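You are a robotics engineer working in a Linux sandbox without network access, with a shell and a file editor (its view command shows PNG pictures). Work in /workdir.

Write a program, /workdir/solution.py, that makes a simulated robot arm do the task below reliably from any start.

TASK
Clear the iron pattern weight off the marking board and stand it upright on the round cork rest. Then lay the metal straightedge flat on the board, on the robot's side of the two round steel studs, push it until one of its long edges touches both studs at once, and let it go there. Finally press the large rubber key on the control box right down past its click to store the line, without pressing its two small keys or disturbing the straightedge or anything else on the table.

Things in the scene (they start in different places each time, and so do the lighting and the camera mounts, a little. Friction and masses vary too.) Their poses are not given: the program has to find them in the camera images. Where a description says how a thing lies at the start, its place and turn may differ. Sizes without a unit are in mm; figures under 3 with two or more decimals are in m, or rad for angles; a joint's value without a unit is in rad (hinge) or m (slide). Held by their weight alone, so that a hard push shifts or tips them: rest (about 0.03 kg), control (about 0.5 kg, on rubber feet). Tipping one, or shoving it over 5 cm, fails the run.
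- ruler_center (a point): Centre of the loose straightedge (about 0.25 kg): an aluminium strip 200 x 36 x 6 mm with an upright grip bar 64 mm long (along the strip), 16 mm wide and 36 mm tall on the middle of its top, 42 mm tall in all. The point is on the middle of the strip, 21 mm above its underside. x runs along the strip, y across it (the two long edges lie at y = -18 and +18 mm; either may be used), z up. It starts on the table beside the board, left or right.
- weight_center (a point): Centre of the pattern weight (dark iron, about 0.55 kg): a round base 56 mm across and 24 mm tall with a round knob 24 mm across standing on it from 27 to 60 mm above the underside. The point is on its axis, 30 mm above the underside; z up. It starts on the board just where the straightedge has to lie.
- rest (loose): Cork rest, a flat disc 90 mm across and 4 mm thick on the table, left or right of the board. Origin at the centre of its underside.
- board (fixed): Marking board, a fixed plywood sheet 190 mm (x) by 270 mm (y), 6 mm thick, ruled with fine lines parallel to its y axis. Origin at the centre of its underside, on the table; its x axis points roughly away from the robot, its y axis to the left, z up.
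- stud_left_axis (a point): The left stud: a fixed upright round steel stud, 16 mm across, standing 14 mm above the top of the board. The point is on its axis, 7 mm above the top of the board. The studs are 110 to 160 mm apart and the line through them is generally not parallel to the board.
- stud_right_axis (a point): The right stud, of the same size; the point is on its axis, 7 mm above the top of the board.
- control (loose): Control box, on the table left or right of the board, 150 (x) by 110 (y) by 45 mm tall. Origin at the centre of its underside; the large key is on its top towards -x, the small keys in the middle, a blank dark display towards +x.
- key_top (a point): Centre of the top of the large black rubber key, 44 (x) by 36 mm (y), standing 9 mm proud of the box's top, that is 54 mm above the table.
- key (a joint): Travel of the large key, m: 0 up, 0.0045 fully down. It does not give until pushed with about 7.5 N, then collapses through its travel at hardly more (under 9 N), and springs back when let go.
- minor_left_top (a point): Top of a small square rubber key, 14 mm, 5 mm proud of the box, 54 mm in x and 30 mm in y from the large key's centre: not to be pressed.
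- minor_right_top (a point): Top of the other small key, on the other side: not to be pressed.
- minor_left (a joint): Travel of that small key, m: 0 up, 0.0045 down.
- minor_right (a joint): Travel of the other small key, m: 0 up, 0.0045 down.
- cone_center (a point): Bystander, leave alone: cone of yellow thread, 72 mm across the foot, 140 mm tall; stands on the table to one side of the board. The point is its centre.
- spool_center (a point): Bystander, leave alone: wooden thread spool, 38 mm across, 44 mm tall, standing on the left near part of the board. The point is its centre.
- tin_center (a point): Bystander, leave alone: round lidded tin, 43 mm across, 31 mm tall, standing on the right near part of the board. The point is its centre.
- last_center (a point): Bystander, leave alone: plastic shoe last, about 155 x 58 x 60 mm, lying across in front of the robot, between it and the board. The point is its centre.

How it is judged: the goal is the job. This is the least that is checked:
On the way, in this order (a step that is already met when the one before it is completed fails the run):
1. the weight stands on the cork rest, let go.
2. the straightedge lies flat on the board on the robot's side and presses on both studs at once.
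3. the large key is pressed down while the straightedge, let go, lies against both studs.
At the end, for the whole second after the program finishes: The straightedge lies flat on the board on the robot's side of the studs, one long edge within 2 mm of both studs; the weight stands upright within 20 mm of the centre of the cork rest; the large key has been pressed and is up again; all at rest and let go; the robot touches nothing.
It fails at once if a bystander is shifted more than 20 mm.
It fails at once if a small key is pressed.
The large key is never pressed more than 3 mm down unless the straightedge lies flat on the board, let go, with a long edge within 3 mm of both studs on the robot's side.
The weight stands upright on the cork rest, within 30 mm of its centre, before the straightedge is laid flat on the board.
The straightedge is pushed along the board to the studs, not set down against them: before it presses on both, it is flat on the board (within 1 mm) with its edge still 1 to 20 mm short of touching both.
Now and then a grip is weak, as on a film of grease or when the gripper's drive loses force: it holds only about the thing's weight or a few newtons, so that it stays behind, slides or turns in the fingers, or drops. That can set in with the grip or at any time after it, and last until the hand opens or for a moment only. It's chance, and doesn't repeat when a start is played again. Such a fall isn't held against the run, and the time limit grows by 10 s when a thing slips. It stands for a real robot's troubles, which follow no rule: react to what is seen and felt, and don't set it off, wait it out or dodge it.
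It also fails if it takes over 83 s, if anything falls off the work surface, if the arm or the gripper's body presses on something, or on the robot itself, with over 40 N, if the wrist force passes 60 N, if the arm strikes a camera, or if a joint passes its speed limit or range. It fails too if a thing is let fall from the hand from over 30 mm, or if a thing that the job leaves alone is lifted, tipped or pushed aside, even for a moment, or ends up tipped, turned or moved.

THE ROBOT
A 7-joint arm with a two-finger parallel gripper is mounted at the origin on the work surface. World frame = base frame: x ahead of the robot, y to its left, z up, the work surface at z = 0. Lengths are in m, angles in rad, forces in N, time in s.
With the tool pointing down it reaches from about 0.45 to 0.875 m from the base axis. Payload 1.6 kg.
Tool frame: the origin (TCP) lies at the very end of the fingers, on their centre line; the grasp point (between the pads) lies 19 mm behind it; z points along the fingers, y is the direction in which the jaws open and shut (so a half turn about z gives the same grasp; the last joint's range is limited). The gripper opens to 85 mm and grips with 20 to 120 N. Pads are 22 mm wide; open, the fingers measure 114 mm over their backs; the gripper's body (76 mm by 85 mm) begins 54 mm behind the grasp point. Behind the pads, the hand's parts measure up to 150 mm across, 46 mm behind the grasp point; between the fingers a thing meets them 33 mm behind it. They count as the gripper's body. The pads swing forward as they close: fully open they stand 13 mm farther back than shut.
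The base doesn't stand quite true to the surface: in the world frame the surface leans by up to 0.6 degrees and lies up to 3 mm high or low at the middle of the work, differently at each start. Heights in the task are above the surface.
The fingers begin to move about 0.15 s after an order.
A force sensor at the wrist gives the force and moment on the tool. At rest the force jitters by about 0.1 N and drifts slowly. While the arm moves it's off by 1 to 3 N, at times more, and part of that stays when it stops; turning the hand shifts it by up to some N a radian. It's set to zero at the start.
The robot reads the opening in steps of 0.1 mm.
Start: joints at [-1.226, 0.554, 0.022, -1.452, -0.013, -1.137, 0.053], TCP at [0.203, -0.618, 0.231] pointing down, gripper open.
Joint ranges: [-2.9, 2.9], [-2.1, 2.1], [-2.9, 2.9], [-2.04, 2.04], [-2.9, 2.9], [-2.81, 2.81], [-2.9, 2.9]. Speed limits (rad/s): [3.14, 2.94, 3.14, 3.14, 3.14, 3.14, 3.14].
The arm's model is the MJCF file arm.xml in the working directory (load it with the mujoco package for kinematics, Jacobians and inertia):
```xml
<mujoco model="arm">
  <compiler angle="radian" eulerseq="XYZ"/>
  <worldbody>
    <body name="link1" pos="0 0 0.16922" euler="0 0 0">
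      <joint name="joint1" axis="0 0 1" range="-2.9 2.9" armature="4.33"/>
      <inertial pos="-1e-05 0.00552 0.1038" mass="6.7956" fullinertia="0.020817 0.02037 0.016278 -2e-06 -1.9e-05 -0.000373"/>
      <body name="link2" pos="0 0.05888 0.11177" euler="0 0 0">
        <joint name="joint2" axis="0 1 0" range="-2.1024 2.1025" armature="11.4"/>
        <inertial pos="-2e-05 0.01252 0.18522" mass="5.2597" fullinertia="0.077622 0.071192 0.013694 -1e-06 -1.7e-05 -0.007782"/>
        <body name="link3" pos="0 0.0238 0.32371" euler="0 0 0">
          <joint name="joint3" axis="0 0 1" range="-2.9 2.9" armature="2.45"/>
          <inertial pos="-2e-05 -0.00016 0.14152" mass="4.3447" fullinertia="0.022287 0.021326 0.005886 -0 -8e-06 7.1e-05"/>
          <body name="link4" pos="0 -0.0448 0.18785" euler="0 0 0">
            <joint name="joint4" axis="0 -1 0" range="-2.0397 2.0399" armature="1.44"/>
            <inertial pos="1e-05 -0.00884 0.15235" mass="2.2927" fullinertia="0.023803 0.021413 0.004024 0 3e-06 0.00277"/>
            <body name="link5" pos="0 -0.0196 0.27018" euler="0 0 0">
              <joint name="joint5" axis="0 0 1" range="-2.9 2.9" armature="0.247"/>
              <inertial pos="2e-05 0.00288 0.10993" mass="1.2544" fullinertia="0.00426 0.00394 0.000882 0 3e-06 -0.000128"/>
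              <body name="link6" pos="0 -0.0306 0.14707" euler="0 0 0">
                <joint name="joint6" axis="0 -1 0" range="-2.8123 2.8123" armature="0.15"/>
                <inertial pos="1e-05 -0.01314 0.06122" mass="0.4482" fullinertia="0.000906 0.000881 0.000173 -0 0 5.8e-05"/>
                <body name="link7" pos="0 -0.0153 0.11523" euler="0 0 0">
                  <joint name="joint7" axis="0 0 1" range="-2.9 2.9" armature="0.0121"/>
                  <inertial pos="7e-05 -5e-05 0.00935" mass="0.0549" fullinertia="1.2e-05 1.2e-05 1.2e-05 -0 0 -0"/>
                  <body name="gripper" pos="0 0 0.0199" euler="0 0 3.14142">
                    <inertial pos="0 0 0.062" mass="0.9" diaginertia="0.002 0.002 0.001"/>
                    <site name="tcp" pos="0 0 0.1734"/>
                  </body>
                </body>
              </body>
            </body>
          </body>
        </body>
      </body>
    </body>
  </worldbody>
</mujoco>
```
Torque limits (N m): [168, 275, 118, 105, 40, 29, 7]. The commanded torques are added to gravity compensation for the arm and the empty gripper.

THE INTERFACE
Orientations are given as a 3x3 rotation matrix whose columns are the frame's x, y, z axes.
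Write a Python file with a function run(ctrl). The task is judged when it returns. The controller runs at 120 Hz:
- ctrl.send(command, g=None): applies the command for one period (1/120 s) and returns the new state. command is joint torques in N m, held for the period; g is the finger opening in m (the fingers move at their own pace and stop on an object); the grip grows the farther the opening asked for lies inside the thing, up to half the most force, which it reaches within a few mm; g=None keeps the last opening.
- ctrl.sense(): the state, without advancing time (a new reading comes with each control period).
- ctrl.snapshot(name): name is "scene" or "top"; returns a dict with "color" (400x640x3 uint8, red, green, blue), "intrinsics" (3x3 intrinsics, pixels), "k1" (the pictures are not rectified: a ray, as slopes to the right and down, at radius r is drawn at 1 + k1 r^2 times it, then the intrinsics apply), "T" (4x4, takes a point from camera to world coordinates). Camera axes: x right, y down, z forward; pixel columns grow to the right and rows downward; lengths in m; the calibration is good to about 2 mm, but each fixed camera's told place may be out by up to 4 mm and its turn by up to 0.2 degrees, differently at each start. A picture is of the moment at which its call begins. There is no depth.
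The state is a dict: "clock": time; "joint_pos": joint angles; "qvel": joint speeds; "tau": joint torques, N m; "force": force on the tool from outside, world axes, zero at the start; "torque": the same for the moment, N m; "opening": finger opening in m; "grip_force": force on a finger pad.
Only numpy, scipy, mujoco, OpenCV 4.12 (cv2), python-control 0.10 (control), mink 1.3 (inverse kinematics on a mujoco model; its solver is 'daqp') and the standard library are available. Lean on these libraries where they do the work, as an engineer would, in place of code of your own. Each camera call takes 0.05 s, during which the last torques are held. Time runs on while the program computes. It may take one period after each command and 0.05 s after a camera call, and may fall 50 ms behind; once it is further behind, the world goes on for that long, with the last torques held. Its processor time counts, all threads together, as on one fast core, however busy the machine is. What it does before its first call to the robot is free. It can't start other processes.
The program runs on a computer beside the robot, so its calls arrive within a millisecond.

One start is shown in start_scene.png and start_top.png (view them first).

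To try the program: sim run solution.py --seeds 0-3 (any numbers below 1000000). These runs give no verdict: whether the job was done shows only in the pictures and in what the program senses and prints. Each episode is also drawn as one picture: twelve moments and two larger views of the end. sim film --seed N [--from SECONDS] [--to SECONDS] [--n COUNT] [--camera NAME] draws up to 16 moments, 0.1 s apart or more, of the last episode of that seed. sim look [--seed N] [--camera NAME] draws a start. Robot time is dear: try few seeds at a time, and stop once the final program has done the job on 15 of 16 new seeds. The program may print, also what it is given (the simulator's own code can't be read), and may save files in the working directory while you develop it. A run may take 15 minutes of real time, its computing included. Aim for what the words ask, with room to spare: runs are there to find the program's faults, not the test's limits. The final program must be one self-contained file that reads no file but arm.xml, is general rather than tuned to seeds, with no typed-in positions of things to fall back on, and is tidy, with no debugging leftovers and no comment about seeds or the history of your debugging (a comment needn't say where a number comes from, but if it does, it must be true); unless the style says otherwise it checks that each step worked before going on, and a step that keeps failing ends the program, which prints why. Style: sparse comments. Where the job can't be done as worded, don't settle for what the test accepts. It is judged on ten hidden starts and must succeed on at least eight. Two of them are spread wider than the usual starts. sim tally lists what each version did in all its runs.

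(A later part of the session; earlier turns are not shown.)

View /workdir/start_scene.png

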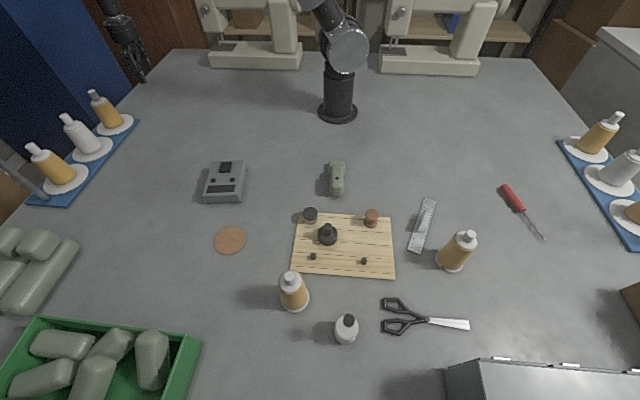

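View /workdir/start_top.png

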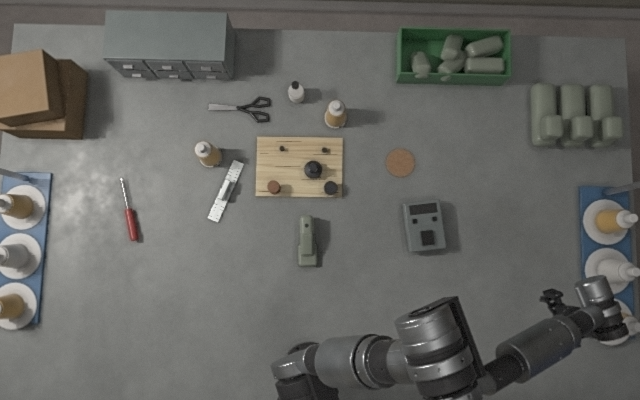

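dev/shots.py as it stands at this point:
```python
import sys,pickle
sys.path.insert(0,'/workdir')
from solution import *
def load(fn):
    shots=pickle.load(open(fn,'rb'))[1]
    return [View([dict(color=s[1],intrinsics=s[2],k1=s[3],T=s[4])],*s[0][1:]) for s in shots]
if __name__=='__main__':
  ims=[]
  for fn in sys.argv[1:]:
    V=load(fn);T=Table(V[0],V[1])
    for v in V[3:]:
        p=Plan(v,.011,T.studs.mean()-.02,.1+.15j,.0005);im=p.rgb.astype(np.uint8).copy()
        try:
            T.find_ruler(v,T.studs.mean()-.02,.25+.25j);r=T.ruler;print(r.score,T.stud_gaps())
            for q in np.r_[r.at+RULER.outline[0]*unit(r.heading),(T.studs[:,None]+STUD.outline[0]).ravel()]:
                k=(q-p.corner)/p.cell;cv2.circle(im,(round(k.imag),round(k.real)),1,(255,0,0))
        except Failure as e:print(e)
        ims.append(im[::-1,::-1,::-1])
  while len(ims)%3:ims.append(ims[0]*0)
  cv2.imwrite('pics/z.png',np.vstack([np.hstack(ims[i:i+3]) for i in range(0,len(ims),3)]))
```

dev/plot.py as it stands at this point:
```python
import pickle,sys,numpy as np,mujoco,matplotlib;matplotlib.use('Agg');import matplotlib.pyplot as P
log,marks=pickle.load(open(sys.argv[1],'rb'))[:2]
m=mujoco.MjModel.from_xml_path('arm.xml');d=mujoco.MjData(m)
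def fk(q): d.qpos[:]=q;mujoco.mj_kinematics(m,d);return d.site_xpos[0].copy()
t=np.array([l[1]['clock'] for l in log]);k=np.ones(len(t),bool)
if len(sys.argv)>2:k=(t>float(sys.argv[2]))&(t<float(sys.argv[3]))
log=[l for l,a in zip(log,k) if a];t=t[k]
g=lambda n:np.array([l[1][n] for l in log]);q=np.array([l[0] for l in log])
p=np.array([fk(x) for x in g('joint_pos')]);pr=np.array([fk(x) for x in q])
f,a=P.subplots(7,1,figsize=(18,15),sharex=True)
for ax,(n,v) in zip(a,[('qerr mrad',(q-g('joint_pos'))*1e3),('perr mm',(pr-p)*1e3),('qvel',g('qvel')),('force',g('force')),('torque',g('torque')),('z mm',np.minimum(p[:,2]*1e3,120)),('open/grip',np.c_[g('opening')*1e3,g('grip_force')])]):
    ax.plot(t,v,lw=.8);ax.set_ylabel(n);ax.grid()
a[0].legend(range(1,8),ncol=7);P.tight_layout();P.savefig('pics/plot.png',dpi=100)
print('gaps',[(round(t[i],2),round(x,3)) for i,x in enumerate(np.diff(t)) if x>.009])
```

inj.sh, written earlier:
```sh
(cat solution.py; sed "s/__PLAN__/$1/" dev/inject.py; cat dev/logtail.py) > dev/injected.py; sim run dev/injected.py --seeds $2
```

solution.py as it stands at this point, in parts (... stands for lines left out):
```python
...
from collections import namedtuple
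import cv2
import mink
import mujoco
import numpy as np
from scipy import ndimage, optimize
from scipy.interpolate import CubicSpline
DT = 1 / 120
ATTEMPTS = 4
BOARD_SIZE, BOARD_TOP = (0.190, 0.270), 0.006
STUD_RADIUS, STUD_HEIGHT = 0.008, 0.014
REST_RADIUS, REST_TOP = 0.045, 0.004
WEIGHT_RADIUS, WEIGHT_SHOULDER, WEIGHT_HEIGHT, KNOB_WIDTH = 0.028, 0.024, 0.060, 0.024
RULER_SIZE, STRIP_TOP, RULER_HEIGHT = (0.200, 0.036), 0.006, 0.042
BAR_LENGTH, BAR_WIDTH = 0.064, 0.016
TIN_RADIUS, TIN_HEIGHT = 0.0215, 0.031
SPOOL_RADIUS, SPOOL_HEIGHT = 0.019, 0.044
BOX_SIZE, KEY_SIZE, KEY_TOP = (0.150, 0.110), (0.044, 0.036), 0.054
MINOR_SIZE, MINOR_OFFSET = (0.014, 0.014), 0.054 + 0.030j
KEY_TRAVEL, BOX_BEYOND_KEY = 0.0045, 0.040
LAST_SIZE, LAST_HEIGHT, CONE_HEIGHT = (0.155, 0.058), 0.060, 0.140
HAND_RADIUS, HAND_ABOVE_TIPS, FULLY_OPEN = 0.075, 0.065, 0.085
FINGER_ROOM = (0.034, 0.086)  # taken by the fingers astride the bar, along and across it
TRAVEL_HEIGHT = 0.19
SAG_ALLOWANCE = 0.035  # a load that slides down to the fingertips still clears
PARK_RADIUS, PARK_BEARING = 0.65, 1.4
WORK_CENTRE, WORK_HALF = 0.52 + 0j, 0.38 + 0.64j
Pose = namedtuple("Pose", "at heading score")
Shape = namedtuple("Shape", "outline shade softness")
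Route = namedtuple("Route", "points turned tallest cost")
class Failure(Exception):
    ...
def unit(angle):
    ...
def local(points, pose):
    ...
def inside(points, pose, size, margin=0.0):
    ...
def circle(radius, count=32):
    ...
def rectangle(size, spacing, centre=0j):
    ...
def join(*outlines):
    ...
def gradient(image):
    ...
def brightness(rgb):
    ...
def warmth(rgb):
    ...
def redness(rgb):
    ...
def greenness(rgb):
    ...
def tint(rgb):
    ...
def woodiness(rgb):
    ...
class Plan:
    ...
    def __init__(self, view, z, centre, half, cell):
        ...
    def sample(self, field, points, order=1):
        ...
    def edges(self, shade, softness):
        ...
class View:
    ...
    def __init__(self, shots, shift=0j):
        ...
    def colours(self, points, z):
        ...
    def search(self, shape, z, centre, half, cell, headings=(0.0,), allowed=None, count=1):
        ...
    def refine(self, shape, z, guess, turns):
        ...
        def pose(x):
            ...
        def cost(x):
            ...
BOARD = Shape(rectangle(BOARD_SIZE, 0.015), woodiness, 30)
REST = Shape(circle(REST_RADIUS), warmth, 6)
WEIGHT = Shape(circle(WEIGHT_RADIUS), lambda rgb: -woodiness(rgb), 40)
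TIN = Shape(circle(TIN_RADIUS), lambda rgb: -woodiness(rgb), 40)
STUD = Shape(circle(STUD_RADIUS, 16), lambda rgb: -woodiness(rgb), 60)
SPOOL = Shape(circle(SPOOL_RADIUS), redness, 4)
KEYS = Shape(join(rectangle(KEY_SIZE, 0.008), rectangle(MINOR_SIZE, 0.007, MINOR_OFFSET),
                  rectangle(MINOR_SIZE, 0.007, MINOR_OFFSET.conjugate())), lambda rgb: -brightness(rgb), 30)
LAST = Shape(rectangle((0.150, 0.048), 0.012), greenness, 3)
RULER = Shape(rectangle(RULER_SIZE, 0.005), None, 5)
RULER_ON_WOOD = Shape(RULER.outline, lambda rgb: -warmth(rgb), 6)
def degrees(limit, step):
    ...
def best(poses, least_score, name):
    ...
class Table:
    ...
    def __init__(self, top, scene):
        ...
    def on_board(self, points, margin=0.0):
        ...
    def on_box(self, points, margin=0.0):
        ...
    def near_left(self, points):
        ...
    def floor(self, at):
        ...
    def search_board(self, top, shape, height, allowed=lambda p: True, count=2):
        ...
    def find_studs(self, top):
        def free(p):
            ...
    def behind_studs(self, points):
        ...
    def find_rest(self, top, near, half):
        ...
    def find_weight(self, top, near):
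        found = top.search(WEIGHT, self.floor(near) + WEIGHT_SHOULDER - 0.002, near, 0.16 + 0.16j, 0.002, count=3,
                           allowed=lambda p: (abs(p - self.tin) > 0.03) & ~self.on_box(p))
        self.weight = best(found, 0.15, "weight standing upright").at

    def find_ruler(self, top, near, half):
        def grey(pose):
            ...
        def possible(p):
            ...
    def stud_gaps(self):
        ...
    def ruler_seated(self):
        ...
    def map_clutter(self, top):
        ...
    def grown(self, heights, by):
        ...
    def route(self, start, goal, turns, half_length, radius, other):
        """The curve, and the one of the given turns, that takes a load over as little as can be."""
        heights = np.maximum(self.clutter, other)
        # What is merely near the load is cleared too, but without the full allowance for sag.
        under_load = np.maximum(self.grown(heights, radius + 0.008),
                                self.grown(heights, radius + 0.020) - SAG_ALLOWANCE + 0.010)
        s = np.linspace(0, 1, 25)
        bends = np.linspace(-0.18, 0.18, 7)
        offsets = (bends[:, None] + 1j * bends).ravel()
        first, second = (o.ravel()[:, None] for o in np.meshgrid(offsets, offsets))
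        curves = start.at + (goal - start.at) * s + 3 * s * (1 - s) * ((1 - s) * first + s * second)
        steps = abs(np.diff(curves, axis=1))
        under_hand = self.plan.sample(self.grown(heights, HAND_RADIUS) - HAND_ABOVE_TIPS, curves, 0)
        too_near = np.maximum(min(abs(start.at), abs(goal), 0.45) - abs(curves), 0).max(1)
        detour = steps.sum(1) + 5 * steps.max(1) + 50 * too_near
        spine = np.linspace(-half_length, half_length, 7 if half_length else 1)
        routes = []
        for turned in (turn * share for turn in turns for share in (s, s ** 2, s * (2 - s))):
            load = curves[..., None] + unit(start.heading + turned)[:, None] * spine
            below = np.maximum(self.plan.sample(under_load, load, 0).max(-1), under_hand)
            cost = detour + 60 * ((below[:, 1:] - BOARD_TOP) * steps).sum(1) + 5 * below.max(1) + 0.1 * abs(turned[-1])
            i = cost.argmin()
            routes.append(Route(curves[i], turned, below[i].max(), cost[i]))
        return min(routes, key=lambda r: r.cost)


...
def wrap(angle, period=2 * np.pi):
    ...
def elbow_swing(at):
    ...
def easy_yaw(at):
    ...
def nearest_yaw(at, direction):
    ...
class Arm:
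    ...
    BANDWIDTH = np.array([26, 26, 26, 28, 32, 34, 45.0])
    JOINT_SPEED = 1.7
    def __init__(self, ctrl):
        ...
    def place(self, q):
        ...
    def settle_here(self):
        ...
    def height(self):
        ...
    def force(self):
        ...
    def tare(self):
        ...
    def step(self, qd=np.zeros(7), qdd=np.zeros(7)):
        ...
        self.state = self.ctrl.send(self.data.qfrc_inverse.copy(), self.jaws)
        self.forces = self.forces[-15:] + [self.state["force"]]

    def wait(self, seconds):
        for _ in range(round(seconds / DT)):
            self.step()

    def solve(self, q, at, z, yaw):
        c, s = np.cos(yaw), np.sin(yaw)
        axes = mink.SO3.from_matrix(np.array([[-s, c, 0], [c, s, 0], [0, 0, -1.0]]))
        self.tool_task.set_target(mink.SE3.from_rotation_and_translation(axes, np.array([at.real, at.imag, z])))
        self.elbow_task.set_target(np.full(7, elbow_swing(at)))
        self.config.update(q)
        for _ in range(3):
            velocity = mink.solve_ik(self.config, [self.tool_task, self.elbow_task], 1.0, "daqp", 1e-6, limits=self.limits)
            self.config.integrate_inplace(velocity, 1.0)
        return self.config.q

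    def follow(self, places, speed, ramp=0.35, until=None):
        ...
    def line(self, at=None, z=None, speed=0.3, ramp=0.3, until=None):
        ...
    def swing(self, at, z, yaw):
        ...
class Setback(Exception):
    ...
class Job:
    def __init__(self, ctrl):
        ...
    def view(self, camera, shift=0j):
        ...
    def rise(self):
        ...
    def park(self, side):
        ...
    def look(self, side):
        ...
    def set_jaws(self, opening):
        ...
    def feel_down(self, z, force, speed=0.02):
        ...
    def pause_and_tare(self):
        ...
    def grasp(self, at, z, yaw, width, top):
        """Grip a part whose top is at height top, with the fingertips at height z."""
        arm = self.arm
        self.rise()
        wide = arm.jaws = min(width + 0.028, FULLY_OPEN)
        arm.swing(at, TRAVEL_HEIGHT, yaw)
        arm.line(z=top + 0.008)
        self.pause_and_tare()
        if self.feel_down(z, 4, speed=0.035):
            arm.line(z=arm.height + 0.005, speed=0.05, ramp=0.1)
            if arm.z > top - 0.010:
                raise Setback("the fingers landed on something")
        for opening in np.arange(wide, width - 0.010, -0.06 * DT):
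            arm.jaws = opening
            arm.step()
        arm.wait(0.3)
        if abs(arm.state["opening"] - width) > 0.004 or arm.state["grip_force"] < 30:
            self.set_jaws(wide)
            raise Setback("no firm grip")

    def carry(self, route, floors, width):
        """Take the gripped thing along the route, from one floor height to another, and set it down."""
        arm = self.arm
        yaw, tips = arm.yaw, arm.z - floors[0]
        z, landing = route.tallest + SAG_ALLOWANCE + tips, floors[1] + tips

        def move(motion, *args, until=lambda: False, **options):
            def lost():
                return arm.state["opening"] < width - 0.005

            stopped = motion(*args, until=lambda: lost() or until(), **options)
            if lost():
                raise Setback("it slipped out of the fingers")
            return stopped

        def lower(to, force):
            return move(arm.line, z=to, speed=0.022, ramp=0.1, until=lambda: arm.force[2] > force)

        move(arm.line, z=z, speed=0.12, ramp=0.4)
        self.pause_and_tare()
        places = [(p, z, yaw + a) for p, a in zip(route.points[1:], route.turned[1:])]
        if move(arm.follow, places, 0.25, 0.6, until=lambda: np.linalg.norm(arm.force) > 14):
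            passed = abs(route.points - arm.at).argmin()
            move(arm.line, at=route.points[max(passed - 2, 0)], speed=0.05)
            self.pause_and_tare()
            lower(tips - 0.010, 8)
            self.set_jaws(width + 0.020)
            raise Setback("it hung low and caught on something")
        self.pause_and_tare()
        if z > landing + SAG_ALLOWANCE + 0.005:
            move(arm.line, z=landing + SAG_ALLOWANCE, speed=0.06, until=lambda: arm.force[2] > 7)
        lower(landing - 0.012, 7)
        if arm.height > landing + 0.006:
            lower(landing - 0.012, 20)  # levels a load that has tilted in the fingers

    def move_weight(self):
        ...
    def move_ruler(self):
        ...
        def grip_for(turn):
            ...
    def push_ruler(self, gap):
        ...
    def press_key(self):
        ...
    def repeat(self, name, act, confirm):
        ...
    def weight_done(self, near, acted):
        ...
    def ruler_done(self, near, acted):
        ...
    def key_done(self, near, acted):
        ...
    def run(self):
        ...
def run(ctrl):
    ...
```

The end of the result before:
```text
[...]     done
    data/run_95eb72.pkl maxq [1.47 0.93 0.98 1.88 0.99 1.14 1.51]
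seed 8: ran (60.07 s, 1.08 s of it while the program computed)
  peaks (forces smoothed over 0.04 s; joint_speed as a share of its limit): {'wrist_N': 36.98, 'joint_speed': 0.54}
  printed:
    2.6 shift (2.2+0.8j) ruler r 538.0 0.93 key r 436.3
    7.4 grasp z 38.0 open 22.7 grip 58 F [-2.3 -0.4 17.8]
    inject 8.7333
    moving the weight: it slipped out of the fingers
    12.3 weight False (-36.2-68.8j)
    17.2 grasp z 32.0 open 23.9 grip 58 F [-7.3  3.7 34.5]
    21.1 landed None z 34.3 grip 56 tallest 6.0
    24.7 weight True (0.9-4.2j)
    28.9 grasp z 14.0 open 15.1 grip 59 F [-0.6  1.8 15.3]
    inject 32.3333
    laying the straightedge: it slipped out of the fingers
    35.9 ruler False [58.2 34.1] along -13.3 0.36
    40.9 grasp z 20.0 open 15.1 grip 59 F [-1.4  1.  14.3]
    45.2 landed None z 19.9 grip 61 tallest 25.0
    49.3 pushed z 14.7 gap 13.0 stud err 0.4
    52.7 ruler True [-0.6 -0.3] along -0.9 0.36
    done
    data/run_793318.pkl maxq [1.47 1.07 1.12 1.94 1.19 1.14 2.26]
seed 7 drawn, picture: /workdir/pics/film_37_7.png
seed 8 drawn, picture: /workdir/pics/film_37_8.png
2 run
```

```bash
cd /workdir; python - <<'E'
import sys;sys.path.insert(0,'dev')
from shots import *
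ims=[]
for fn in('c2fcc1','21ffaa','793318'):
  V=load(f'data/run_{fn}.pkl');T=Table(V[0],V[1])
  for v in(V[0],V[2]):
    p=Plan(v,.02,T.board.at,.2+.3j,.00067);ims.append(p.rgb.astype(np.uint8)[::-1,::-1,::-1])
cv2.imwrite('pics/z.png',np.vstack([np.hstack(ims[i:i+2]) for i in(0,2,4)]))
log=pickle.load(open('data/run_95eb72.pkl','rb'))[0]
for a,b in((15.5,17.2),(46,47.8)):
  print([(round(l[1]['clock'],1),round(l[1]['opening']*1e3,1),round(l[1]['grip_force'])) for l in log[::8] if a<l[1]['clock']<b])
E
sim film --seed 14 --from 8.6 --to 10.2 --n 12; python dev/plot.py data/run_c2fcc1.pkl 8.2 10
```

View /workdir/pics/z.png

View /workdir/pics/plot.png

```text
[(15.6, 52.0, 0), (15.6, 52.0, 0), (15.7, 52.0, 0), (15.8, 52.0, 0), (15.8, 49.6, 0), (15.9, 45.6, 0), (16.0, 41.6, 0), (16.0, 37.7, 0), (16.1, 33.6, 0), (16.2, 29.6, 0), (16.2, 25.7, 1), (16.3, 22.8, 58), (16.4, 22.8, 58), (16.4, 22.8, 60), (16.5, 23.0, 47), (16.6, 23.8, 20), (16.6, 23.9, 19), (16.7, 23.9, 19), (16.8, 29.8, 0), (16.8, 39.6, 0), (16.9, 49.6, 0), (17.0, 52.0, 0), (17.0, 52.0, 0), (17.1, 52.0, 0), (17.2, 52.0, 0)]
[(46.0, 44.0, 0), (46.1, 44.0, 0), (46.1, 44.0, 0), (46.2, 44.0, 0), (46.3, 41.6, 0), (46.4, 37.7, 0), (46.4, 33.6, 0), (46.5, 29.6, 0), (46.5, 25.7, 0), (46.6, 21.6, 0), (46.7, 17.6, 1), (46.8, 15.1, 58), (46.8, 15.1, 59), (46.9, 15.1, 59), (47.0, 15.4, 44), (47.0, 15.7, 23), (47.1, 15.7, 22), (47.1, 15.7, 22), (47.2, 22.8, 0), (47.3, 32.8, 0), (47.4, 42.6, 0), (47.4, 44.0, 0), (47.5, 44.0, 0), (47.5, 44.0, 0), (47.6, 44.0, 0), (47.7, 44.0, 0), (47.8, 44.0, 0)]
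picture: /workdir/pics/part_1_14.png
gaps []
```

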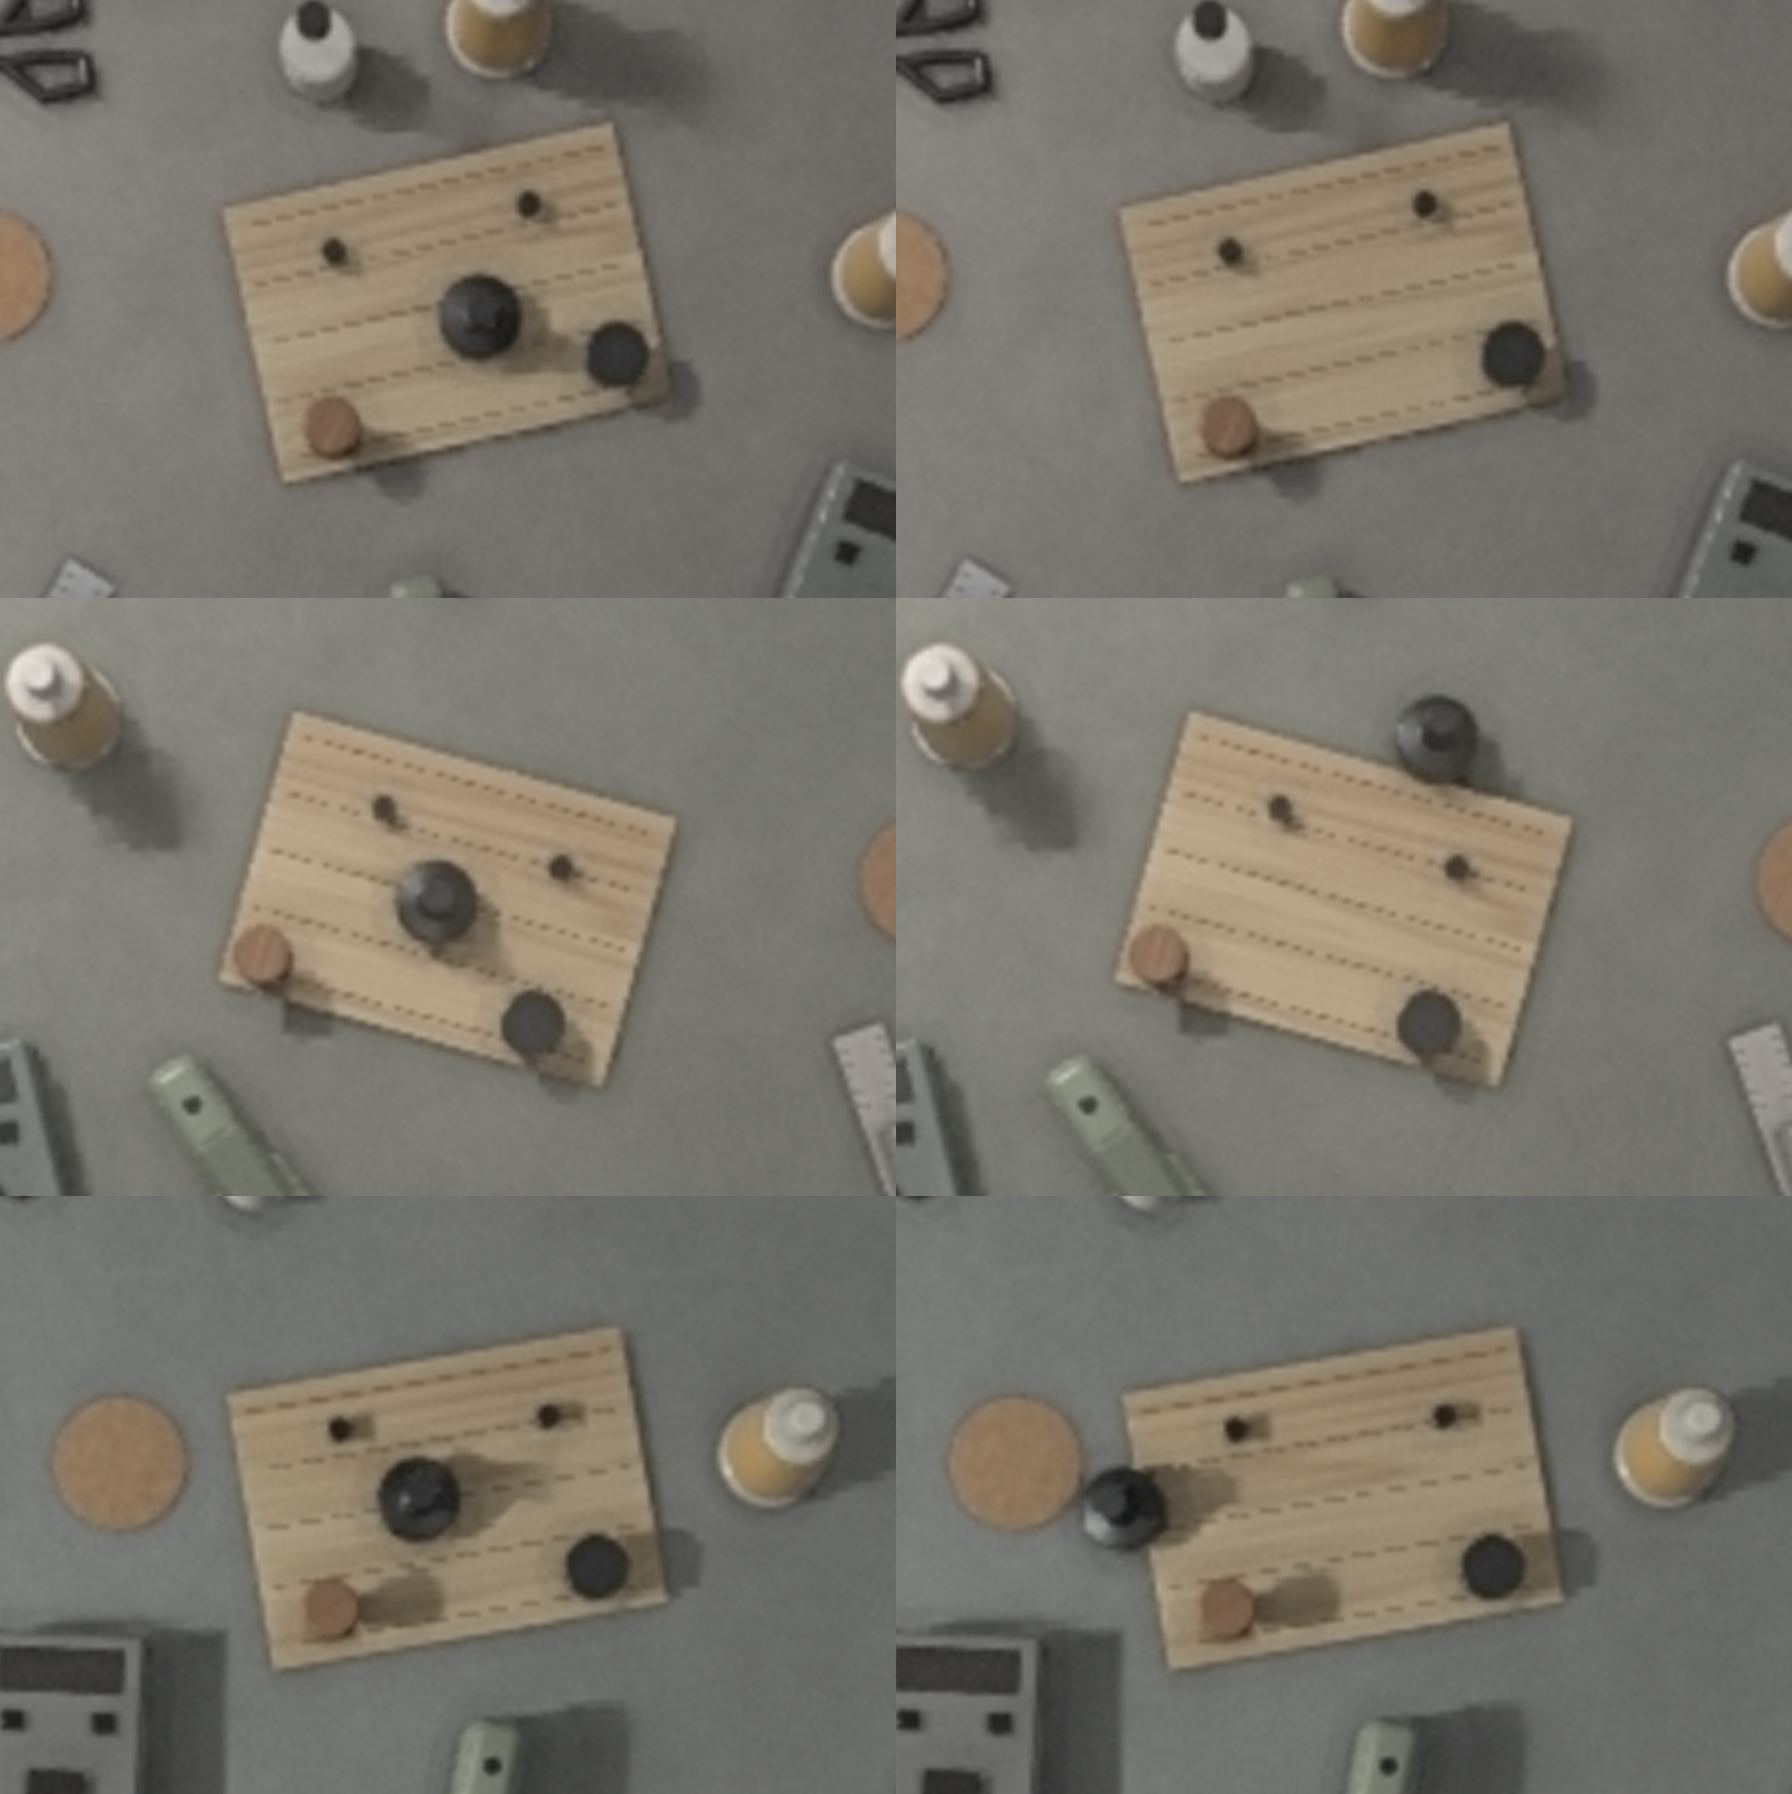

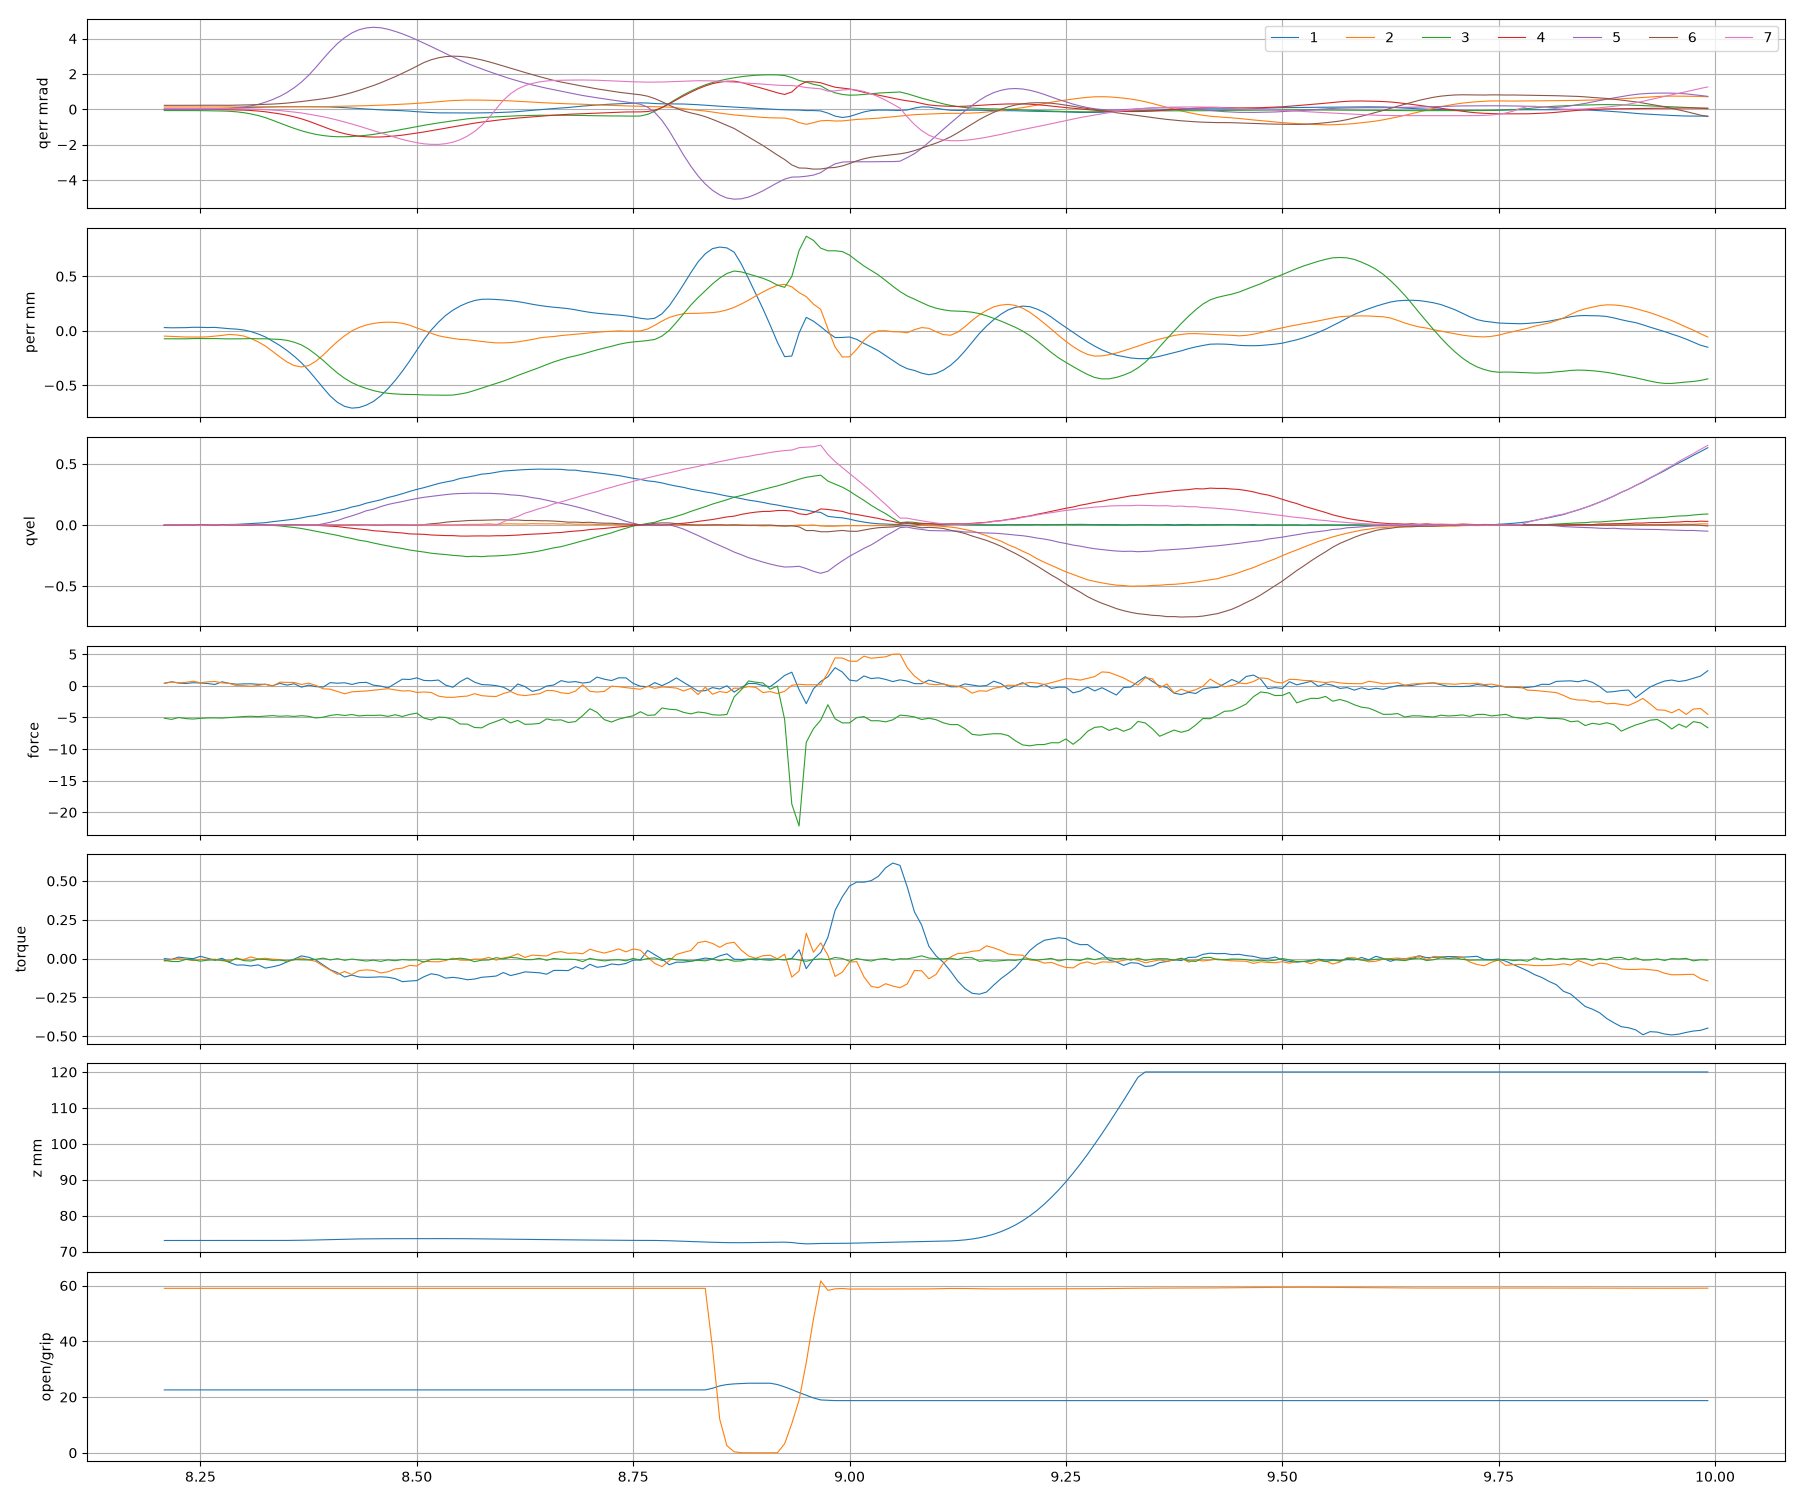

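```bash
cd /workdir; python - <<'E'
s=open('solution.py').read()
def rep(a,b):
    global s
    assert s.count(a)==1,a
    s=s.replace(a,b)
rep('''return arm.state["opening"] < width - 0.005''','''return arm.state["opening"] < arm.jaws + 0.002 and arm.state["grip_force"] < 1''')
rep("np.linalg.norm(arm.force) > 14","np.hypot(*arm.force[:2]) > 14")
rep('0.15, "weight standing','0.28, "weight standing')
a=s.index("        for opening in np.arange(wide");b=s.index("    def carry(")
s=s[:a]+'''        for _ in range(2):
            closing = np.arange(wide, width - 0.012, -0.06 * DT)
            for arm.jaws in np.pad(closing, (0, round(0.3 / DT)), "edge"):
                arm.give_way(8)
            if abs(arm.state["opening"] - width) < 0.004 and arm.state["grip_force"] > 30:
                return
            self.set_jaws(wide)
        raise Setback("no firm grip")

'''+s[b:]
rep('''    def solve(self''','''    def give_way(self, force):
        """One period of rising from any upward push beyond the given force, as the pads swing forward in closing."""
        excess = self.force[2] - force
        if excess > 0:
            self.z += 6e-6 * excess
            self.q = self.solve(self.q, self.at, self.z, self.yaw)
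        self.step()

    def solve(self''')
rep('''        # What is merely near the load is cleared too, but without the full allowance for sag.
        under_load = np.maximum(self.grown(heights, radius + 0.008),
                                self.grown(heights, radius + 0.020) - SAG_ALLOWANCE + 0.010)
''','''        on_plan = local(self.plan.points, self.board)
        beyond_board = (on_plan.real > BOARD_SIZE[0] / 2 + 0.01) & (abs(on_plan.imag) < BOARD_SIZE[1] / 2 + 0.03)
        wary = np.maximum(heights, CONE_HEIGHT * beyond_board)
        # What is merely near the load is cleared too, but without the full allowance for sag.
        under_load = np.maximum(self.grown(wary, radius + 0.008), self.grown(wary, radius + 0.020) - SAG_ALLOWANCE + 0.010)
''')
open('solution.py','w').write(s)
E
OMP_NUM_THREADS=1 python dev/t2.py | grep -o '| h.*'
bash dev/inj.sh "{'w':[(.2,.07)],'r':[(.3,.06)]}" 14;  bash dev/inj.sh "{'w':[(.3,.3)],'r':[(.2,.05)]}" 8
```

```text
| h [0.006, 0.006] turn 1.41 q7 1.21 1.72
| h [0.006, 0.006] turn 1.59 q7 -1.75 -0.91
| h [0.006, 0.006] turn -2.44 q7 -0.17 -1.65
| h [0.006, 0.006] turn -1.61 q7 0.05 -1.3
| h [0.012, 0.006] turn -1.92 q7 0.04 -1.65
| h [0.02, 0.025] turn 1.0 q7 1.41 1.6
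| h [0.012, 0.006] turn -1.84 q7 -0.04 -1.79
| h [0.006, 0.039] turn -1.64 q7 -0.42 -1.38
| h [0.006, 0.037] turn 2.02 q7 0.79 1.91
| h [0.006, 0.012] turn 1.28 q7 -1.48 -1.28
| h [0.006, 0.02] turn -1.48 q7 -0.47 -1.5
| h [0.02, 0.025] turn -1.96 q7 -0.25 -1.45
| h [0.006, 0.006] turn 0.8 q7 1.73 1.26
| h [0.012, 0.012] turn 0.82 q7 -1.38 -1.31
| h [0.006, 0.006] turn -0.77 q7 -0.54 -1.24
| h [0.012, 0.006] turn 0.9 q7 -1.48 -1.45
| h [0.006, 0.006] turn 1.67 q7 1.16 1.6
| h [0.02, 0.02] turn -1.94 q7 -0.05 -1.1
| h [0.006, 0.006] turn -1.47 q7 0.27 -1.75
| h [0.042, 0.006] turn 1.3 q7 1.01 1.74
seed 14: ran (40.16 s, 0.91 s of it while the program computed)
  peaks (forces smoothed over 0.04 s; joint_speed as a share of its limit): {'wrist_N': 23.02, 'joint_speed': 0.55}
  printed:
    2.7 shift (0.7-0.2j) ruler r 453.7 0.77 key r 490.5
    7.4 grasp z 38.4 open 22.6 grip 59 F [ 2.2 -1.3  3. ]
    inject 8.75
    11.2 landed None z 60.7 grip 63 tallest 6.0
    14.2 weight True (-4.8+0.8j)
    18.7 grasp z 14.1 open 15.0 grip 58 F [ 0.3 -0.2  0.2]
    inject 20.375
    22.8 landed None z 47.1 grip 67 tallest 6.0
    29.7 pushed z 15.3 gap 13.0 stud err -2.7
    33.0 ruler True [-0.7 -0.5] along -1.0 0.35
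    done
    data/run_66ff0b.pkl maxq [1.47 1.09 1.03 1.91 1.21 1.14 1.49]
seed 14 drawn, picture: /workdir/pics/film_38_14.png
1 run
seed 8: ran (51.49 s, 0.93 s of it while the program computed)
  peaks (forces smoothed over 0.04 s; joint_speed as a share of its limit): {'wrist_N': 26.04, 'joint_speed': 0.54}
  printed:
    2.7 shift (2.2+0.8j) ruler r 538.0 0.93 key r 436.3
    7.4 grasp z 38.5 open 22.6 grip 59 F [-0.  -1.9  1.1]
    inject 8.8083
    moving the weight: it slipped out of the fingers
    12.4 weight False (-46.3-95.8j)
    17.3 grasp z 38.5 open 22.6 grip 59 F [0.6 0.7 0.3]
    21.2 landed None z 35.9 grip 61 tallest 6.0
    24.8 weight True (0.4-3.2j)
    29.1 grasp z 14.4 open 15.1 grip 58 F [ 0.3 -0.7 -1.8]
    inject 30.8333
    35.6 landed None z 30.6 grip 81 tallest 37.0
    40.7 pushed z 14.7 gap 13.0 stud err 0.5
    44.1 ruler True [-0.7 -0.3] along -2.5 0.36
    done
    data/run_bb24c3.pkl maxq [1.47 1.07 1.12 1.94 1.19 1.14 2.26]
seed 8 drawn, picture: /workdir/pics/film_39_8.png
1 run
```

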